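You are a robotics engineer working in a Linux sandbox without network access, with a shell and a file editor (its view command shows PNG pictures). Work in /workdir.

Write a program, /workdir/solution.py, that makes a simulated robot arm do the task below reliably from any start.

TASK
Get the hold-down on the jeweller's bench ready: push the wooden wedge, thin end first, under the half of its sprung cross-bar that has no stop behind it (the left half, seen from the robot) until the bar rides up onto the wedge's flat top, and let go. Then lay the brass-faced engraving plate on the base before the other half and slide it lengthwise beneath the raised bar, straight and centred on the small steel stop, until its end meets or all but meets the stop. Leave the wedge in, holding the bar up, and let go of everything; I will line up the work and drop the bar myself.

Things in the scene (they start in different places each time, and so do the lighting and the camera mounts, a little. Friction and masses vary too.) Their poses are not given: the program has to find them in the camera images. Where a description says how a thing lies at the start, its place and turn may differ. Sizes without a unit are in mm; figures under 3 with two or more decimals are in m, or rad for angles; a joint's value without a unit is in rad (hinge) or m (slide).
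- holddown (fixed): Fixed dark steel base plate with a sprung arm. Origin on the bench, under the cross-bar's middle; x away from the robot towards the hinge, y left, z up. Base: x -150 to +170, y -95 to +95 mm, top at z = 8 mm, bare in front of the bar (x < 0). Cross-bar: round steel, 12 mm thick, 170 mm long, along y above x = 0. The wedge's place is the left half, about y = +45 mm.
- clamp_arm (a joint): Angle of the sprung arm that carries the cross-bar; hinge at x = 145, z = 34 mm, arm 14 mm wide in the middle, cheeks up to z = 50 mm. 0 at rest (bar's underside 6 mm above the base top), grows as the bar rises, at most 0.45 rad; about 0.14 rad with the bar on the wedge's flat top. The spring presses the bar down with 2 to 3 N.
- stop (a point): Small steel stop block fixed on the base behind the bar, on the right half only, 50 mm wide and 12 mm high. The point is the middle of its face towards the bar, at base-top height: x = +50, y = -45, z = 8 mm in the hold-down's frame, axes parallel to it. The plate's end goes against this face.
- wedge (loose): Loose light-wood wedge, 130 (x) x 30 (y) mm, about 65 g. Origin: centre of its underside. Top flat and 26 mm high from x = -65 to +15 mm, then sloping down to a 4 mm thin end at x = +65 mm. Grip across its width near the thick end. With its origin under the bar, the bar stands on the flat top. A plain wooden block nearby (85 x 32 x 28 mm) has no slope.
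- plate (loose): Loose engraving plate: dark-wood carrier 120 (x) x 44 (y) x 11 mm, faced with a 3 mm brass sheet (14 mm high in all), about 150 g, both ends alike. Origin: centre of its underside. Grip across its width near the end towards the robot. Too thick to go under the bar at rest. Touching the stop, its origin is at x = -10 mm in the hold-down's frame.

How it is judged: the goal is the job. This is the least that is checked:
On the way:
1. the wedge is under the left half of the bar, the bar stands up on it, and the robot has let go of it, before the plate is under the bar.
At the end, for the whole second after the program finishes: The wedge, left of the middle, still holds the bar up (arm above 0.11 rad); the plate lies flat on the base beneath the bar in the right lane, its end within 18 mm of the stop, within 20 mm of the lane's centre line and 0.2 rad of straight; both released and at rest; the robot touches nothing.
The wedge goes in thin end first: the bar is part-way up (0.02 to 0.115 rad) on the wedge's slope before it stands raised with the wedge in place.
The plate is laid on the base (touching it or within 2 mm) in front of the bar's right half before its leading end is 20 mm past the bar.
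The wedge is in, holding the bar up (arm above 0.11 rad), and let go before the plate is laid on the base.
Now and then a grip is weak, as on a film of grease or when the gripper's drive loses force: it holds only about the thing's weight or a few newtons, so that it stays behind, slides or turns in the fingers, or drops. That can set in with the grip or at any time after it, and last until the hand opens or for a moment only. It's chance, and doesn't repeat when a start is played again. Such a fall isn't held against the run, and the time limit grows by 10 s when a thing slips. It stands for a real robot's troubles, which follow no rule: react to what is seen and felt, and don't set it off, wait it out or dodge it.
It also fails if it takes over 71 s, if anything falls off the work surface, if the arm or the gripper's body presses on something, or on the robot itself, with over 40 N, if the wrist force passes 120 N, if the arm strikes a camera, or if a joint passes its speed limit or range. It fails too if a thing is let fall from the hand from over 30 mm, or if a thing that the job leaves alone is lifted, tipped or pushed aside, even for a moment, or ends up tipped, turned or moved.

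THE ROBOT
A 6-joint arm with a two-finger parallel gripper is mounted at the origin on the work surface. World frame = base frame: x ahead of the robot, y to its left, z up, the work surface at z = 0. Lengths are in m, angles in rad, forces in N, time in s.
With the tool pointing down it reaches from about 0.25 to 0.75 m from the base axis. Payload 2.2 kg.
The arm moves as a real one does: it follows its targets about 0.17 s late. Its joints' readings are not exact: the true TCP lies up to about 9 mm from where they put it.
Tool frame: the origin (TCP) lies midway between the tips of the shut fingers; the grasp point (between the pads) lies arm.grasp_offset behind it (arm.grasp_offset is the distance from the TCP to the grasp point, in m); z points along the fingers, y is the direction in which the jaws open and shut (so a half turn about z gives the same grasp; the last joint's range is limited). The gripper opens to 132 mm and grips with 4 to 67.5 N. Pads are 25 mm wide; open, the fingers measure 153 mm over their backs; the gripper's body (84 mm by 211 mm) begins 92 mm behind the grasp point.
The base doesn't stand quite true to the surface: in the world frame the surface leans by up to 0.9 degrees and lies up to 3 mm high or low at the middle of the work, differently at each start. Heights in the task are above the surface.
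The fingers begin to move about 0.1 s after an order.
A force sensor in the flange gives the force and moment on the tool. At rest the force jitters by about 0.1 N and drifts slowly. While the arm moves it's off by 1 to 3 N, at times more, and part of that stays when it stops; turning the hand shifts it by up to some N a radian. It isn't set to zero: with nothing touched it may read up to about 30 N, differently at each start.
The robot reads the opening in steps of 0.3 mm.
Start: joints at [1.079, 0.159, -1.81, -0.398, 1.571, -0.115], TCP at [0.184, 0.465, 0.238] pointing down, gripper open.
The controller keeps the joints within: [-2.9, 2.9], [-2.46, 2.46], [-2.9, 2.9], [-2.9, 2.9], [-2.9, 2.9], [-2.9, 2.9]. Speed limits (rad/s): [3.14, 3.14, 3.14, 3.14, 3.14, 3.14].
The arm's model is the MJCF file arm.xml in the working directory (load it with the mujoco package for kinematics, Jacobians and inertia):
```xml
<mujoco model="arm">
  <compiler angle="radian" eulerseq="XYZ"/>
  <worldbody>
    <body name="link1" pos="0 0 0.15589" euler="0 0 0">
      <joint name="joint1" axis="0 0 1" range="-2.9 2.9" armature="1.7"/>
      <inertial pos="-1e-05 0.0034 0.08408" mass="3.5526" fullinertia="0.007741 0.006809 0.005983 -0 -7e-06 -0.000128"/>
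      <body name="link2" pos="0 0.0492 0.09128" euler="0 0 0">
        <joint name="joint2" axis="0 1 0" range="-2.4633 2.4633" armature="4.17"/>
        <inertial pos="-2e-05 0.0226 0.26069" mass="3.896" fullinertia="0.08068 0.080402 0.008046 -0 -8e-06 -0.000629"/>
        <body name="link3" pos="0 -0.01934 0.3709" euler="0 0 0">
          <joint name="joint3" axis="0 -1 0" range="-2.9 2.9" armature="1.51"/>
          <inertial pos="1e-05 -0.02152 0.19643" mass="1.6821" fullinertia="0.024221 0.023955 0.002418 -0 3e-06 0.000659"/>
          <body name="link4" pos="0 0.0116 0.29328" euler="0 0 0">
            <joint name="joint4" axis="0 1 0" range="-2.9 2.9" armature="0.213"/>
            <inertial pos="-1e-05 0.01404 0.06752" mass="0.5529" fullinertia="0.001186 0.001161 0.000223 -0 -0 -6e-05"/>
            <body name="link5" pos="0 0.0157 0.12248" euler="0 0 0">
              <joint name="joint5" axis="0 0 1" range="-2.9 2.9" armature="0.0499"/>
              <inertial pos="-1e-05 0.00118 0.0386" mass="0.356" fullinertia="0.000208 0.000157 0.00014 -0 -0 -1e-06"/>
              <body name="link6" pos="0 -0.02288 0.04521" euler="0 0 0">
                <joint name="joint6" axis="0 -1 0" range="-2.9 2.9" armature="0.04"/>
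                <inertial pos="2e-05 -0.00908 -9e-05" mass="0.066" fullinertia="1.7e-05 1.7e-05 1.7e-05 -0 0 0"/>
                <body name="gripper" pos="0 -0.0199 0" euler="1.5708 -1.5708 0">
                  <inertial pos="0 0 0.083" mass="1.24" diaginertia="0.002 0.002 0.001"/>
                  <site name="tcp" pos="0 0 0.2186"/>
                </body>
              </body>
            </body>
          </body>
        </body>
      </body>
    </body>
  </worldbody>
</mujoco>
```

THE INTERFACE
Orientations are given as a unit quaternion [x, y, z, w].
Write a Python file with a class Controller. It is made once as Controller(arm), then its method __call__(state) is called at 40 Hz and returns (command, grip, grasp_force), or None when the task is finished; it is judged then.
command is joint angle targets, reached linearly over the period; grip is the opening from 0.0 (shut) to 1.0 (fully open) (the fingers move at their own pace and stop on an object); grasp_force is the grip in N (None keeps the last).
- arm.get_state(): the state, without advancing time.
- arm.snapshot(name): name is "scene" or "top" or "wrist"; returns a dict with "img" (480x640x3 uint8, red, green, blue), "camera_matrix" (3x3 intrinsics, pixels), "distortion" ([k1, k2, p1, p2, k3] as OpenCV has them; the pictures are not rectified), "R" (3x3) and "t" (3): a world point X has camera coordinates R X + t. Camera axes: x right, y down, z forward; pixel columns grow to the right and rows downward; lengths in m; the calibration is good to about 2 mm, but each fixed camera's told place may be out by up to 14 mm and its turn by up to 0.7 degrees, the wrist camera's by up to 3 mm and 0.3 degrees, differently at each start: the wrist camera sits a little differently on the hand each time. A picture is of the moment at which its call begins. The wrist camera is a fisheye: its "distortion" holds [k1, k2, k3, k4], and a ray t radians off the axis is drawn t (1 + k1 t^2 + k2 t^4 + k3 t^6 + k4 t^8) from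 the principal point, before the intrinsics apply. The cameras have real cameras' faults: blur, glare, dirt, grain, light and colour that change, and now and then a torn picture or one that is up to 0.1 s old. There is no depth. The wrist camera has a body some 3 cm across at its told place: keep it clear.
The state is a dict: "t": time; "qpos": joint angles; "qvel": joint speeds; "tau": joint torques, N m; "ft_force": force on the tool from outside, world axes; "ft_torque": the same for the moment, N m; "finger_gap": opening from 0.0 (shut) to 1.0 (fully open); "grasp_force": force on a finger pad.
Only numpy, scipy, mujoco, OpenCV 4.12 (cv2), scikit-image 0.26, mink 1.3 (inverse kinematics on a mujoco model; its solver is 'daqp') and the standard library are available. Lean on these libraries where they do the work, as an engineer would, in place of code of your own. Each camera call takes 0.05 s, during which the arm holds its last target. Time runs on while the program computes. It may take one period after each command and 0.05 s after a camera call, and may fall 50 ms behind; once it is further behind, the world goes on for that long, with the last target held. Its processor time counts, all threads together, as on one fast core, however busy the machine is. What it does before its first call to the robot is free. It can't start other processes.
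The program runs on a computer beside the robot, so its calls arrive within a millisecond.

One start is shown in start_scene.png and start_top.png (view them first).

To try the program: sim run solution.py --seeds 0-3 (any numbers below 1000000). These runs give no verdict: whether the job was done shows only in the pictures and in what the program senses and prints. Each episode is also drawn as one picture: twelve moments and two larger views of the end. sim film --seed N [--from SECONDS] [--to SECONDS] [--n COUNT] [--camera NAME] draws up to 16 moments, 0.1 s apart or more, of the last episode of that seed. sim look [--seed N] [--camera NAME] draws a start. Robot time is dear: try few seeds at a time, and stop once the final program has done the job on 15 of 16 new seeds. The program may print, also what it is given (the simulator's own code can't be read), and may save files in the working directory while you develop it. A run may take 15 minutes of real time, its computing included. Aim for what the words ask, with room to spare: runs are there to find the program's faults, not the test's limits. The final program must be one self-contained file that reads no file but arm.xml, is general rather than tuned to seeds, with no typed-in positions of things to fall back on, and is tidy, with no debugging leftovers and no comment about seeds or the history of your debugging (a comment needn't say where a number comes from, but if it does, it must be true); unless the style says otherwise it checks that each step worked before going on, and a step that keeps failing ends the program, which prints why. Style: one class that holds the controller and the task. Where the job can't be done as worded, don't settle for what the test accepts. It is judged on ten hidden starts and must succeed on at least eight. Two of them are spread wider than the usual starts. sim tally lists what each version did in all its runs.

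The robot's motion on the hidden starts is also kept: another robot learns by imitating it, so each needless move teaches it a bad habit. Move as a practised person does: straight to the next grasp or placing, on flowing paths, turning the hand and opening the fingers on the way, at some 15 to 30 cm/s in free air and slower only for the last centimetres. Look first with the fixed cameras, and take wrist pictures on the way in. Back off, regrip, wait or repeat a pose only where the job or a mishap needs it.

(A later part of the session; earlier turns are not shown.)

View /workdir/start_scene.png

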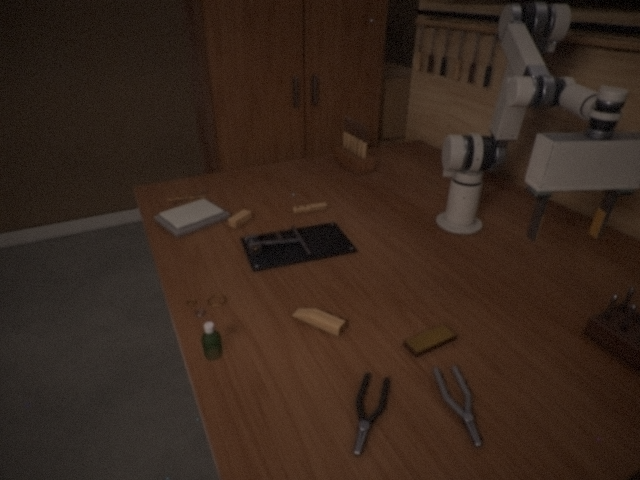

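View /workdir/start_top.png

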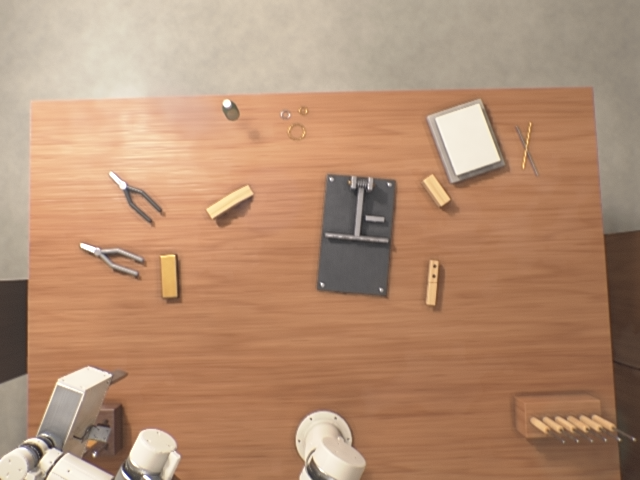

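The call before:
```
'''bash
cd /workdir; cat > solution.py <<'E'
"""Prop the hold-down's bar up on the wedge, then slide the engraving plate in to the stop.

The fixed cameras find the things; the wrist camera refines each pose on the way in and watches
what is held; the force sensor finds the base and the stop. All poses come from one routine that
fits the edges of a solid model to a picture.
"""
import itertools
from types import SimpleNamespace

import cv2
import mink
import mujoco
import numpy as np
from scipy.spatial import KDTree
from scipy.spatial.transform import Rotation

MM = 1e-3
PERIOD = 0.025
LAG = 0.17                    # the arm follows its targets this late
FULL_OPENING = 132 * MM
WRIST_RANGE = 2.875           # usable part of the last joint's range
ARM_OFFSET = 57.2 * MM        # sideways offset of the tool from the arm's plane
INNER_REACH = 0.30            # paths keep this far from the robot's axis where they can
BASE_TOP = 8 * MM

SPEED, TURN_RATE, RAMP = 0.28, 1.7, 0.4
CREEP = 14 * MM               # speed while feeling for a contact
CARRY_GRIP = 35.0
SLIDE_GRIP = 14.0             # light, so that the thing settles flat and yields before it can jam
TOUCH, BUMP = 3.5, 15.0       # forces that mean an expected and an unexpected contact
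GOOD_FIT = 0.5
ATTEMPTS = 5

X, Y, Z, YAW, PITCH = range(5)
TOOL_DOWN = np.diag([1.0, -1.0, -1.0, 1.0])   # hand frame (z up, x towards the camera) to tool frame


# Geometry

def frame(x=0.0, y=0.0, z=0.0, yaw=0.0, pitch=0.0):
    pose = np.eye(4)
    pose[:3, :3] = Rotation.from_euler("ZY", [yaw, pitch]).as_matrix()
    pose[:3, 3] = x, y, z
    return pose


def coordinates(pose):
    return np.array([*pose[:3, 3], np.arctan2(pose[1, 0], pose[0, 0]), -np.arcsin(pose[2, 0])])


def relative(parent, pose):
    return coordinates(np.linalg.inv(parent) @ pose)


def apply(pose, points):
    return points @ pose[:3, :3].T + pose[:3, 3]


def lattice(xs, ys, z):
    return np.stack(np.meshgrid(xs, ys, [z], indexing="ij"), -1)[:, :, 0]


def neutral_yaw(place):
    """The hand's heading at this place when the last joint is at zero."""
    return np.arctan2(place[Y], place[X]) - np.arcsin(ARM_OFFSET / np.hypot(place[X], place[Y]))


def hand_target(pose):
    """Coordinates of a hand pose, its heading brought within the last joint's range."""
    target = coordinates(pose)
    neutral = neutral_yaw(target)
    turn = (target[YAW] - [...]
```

View /workdir/pics/d0.png

```text
000 None wedge [0.81 0.68 0.6  0.6 ] [ 0.62  0.28  0.   -0.93 -0.  ] plate [0.76 0.53 0.51 0.48] [ 0.55 -0.2   0.    3.02 -0.  ]
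001 None wedge [0.95 0.79 0.68 0.64] [ 0.31  0.33  0.    1.83 -0.  ] plate [0.82 0.55 0.54 0.54] [ 0.55  0.38  0.   -0.07 -0.  ]
002 None wedge [0.89 0.81 0.66 0.6 ] [ 0.47 -0.19  0.    0.74 -0.  ] plate [0.75 0.58 0.55 0.5 ] [ 0.58  0.2   0.    2.39 -0.  ]
003 None wedge [1.08 0.97 0.8  0.74] [ 0.59  0.34  0.    1.23 -0.  ] plate [0.83 0.65 0.52 0.5 ] [ 0.45  0.35  0.    0.05 -0.  ]
004 None wedge [0.88 0.76 0.71 0.68] [ 0.44 -0.33  0.    2.37 -0.  ] plate [0.85 0.51 0.51 0.49] [ 0.42  0.32  0.    0.03 -0.  ]
005 None wedge [0.81 0.72 0.66 0.62] [ 0.63 -0.29  0.   -2.27 -0.  ] plate [0.79 0.59 0.53 0.53] [ 0.47 -0.32  0.    2.76 -0.  ]
006 None wedge [0.79 0.69 0.68 0.66] [ 0.4  -0.22  0.   -0.28 -0.  ] plate [0.73 0.5  0.47 0.47] [ 0.63 -0.18  0.    0.27 -0.  ]
007 None wedge [0.92 0.81 0.73 0.71] [ 0.46  0.23  0.   -0.72 -0.  ] plate [0.93 0.58 0.58 0.53] [ 0.54  0.35  0.    3.04 -0.  ]
008 None wedge [0.93 0.79 0.74 0.71] [ 0.54  0.22  0.   -2.65 -0.  ] plate [0.92 0.61 0.61 0.55] [ 0.49  0.39  0.    2.75 -0.  ]
009 None wedge [0.93 0.83 0.64 0.62] [ 0.55 -0.15  0.   -1.86 -0.  ] plate [0.73 0.53 0.49 0.45] [ 0.35 -0.31  0.    2.77 -0.  ]
010 None wedge [1.02 0.93 0.73 0.72] [ 0.58  0.21  0.   -2.1  -0.  ] plate [0.86 0.55 0.55 0.51] [ 0.36  0.24  0.    0.02 -0.  ]
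011 None wedge [0.85 0.71 0.67 0.63] [ 0.57  0.17  0.    2.09 -0.  ] plate [0.75 0.52 0.52 0.49] [ 0.4  -0.36  0.    0.01 -0.  ]
012 None wedge [0.82 0.73 0.61 0.6 ] [ 0.67 -0.19  0.   -2.09 -0.  ] plate [0.75 0.55 0.55 0.54] [ 0.33  0.34  0.    3.01 -0.  ]
013 None wedge [0.85 0.73 0.55 0.53] [ 0.5  -0.24  0.   -0.02 -0.  ] plate [0.76 0.54 0.51 0.45] [ 0.6  -0.4   0.   -0.03 -0.  ]
014 None wedge [0.93 0.79 0.59 0.58] [ 0.56  0.22  0.    2.12 -0.  ] plate [0.58 0.52 0.41 0.41] [ 0.52 -0.33  0.    2.48 -0.  ]
015 None wedge [0.84 0.76 0.59 0.57] [ 0.36  0.24  0.   -2.16 -0.  ] plate [0.67 0.48 0.45 0.42] [ 0.59 -0.29  0.    0.18 -0.  ]
016 None wedge [0.84 0.76 0.6  0.58] [ 0.51 -0.2   0.   -0.34 -0.  ] plate [0.68 0.53 0.51 0.5 ] [ 0.31  0.37  0.    0.65 -0.  ]
017 None wedge [0.87 0.72 0.61 0.61] [ 0.56  0.35  0.    0.02 -0.  ] plate [0.83 0.52 0.51 0.5 ] [ 0.48  0.26  0.   -0.03 -0.  ]
018 None wedge [0.84 0.69 0.66 0.66] [ 0.61  0.33  0.    2.33 -0.  ] plate [0.83 0.53 0.51 0.51] [ 0.41  0.34  0.    0.46 -0.  ]
019 None wedge [0.77 0.64 0.59 0.59] [ 0.43  0.35  0.   -0.2  -0.  ] plate [0.76 0.54 0.47 0.42] [ 0.56 -0.19  0.    0.01 -0.  ]
020 None wedge [1.   0.95 0.62 0.61] [ 0.6   0.2   0.    1.05 -0.  ] plate [0.71 0.6  0.52 0.5 ] [ 0.59 -0.33  0.    2.75 -0.  ]
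021 None wedge [0.85 0.76 0.62 0.6 ] [ 0.68  0.26  0.   -2.22 -0.  ] plate [0.67 0.5  0.45 0.45] [ 0.52 -0.36  0.    0.29 -0.  ]
022 None wedge [0.87 0.74 0.64 0.64] [ 0.39  0.21  0.    1.4  -0.  ] plate [0.77 0.55 0.53 0.53] [ 0.56 -0.37  0.    2.48 -0.  ]
023 None wedge [0.89 0.78 0.59 0.59] [ 0.56  0.19  0.   -0.34 -0.  ] plate [0.79 0.56 0.51 0.5 ] [ 0.48 -0.31  0.    0.05 -0.  ]
024 None wedge [0.89 0.75 0.71 0.68] [ 0.44 -0.3   0.    2.02 -0.  ] plate [0.88 0.57 0.56 0.53] [ 0.48  0.3   0.    2.77 -0.  ]
025 None wedge [0.93 0.76 0.65 0.65] [ 0.45  0.31  0.    1.93 -0.  ] plate [0.82 0.59 0.51 0.49] [ 0.61  0.22  0.    0.4  -0.  ]
026 None wedge [0.87 0.76 0.58 0.57] [ 0.51 -0.23  0.    0.82 -0.  ] plate [0.82 0.55 0.5  0.46] [ 0.57  0.28  0.    0.19 -0.  ]
027 None wedge [0.89 0.79 0.7  0.68] [ 0.59  0.2   0.   -0.57 -0.  ] plate [0.73 0.59 0.55 0.53] [ 0.37 -0.25  0.    2.45 -0.  ]
028 None wedge [0.85 0.71 0.67 0.67] [ 0.32 -0.3   0.   -2.06 -0.  ] plate [0.7  0.55 0.48 0.47] [ 0.55 -0.26  0.    0.6  -0.  ]
029 None wedge [0.75 0.68 0.58 0.53] [ 0.42  0.37  0.   -1.69 -0.  ] plate [0.66 0.44 0.44 0.42] [ 0.56 -0.24  0.    3.03 -0.  ]
030 None wedge [0.91 0.78 0.63 0.63] [ 0.36 -0.32  0.   -1.93 -0.  ] plate [0.84 0.69 0.55 0.51] [ 0.54  0.18  0.    0.44 -0.  ]
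031 None wedge [0.95 0.8  0.66 0.64] [ 0.5   0.31  0.    0.37 -0.  ] plate [0.72 0.58 0.53 0.52] [ 0.38 -0.32  0.    0.05 -0.  ]
032 None wedge [0.87 0.78 0.6  0.59] [ 0.45  0.22  0.    2.6  -0.  ] plate [0.81 0.61 0.51 0.51] [ 0.62  0.27  0.    0.17 -0.  ]
033 None wedge [0.82 0.71 0.62 0.62] [ 0.43  0.33  0.    1.4  -0.  ] plate [0.8  0.56 0.53 0.5 ] [ 0.6   0.2   0.    2.89 -0.  ]
034 None wedge [0.84 0.81 0.72 0.69] [ 0.66  0.25  0.   -1.03 -0.  ] plate [0.9  0.68 0.59 0.58] [ 0.39  0.29  0.   -0.08 -0.  ]
035 None wedge [0.81 0.64 0.59 0.58] [ 0.55  0.38  0.    1.93 -0.  ] plate [0.75 0.54 0.5  0.48] [ 0.58 -0.35  0.    2.71 -0.  ]
036 None wedge [0.88 0.76 0.62 0.56] [ 0.44 -0.42  0.    2.58 -0.  ] plate [0.71 0.54 0.5  0.49] [ 0.56 -0.27  0.    0.26 -0.  ]
037 None wedge [0.89 0.79 0.68 0.64] [ 0.61 -0.39  0.   -2.01 -0.  ] plate [0.77 0.65 0.6  0.51] [ 0.43 -0.42  0.    0.3  -0.  ]
038 None wedge [0.92 0.76 0.63 0.6 ] [ 0.45  0.37  0.    2.13 -0.  ] plate [0.68 0.54 0.45 0.45] [ 0.42 -0.16  0.    3.03 -0.  ]
039 None wedge [0.72 0.61 0.59 0.58] [ 0.36  0.37  0.   -2.97 -0.  ] plate [0.53 0.5  0.46 0.42] [ 0.45 -0.17  0.    0.32 -0.  ]
```

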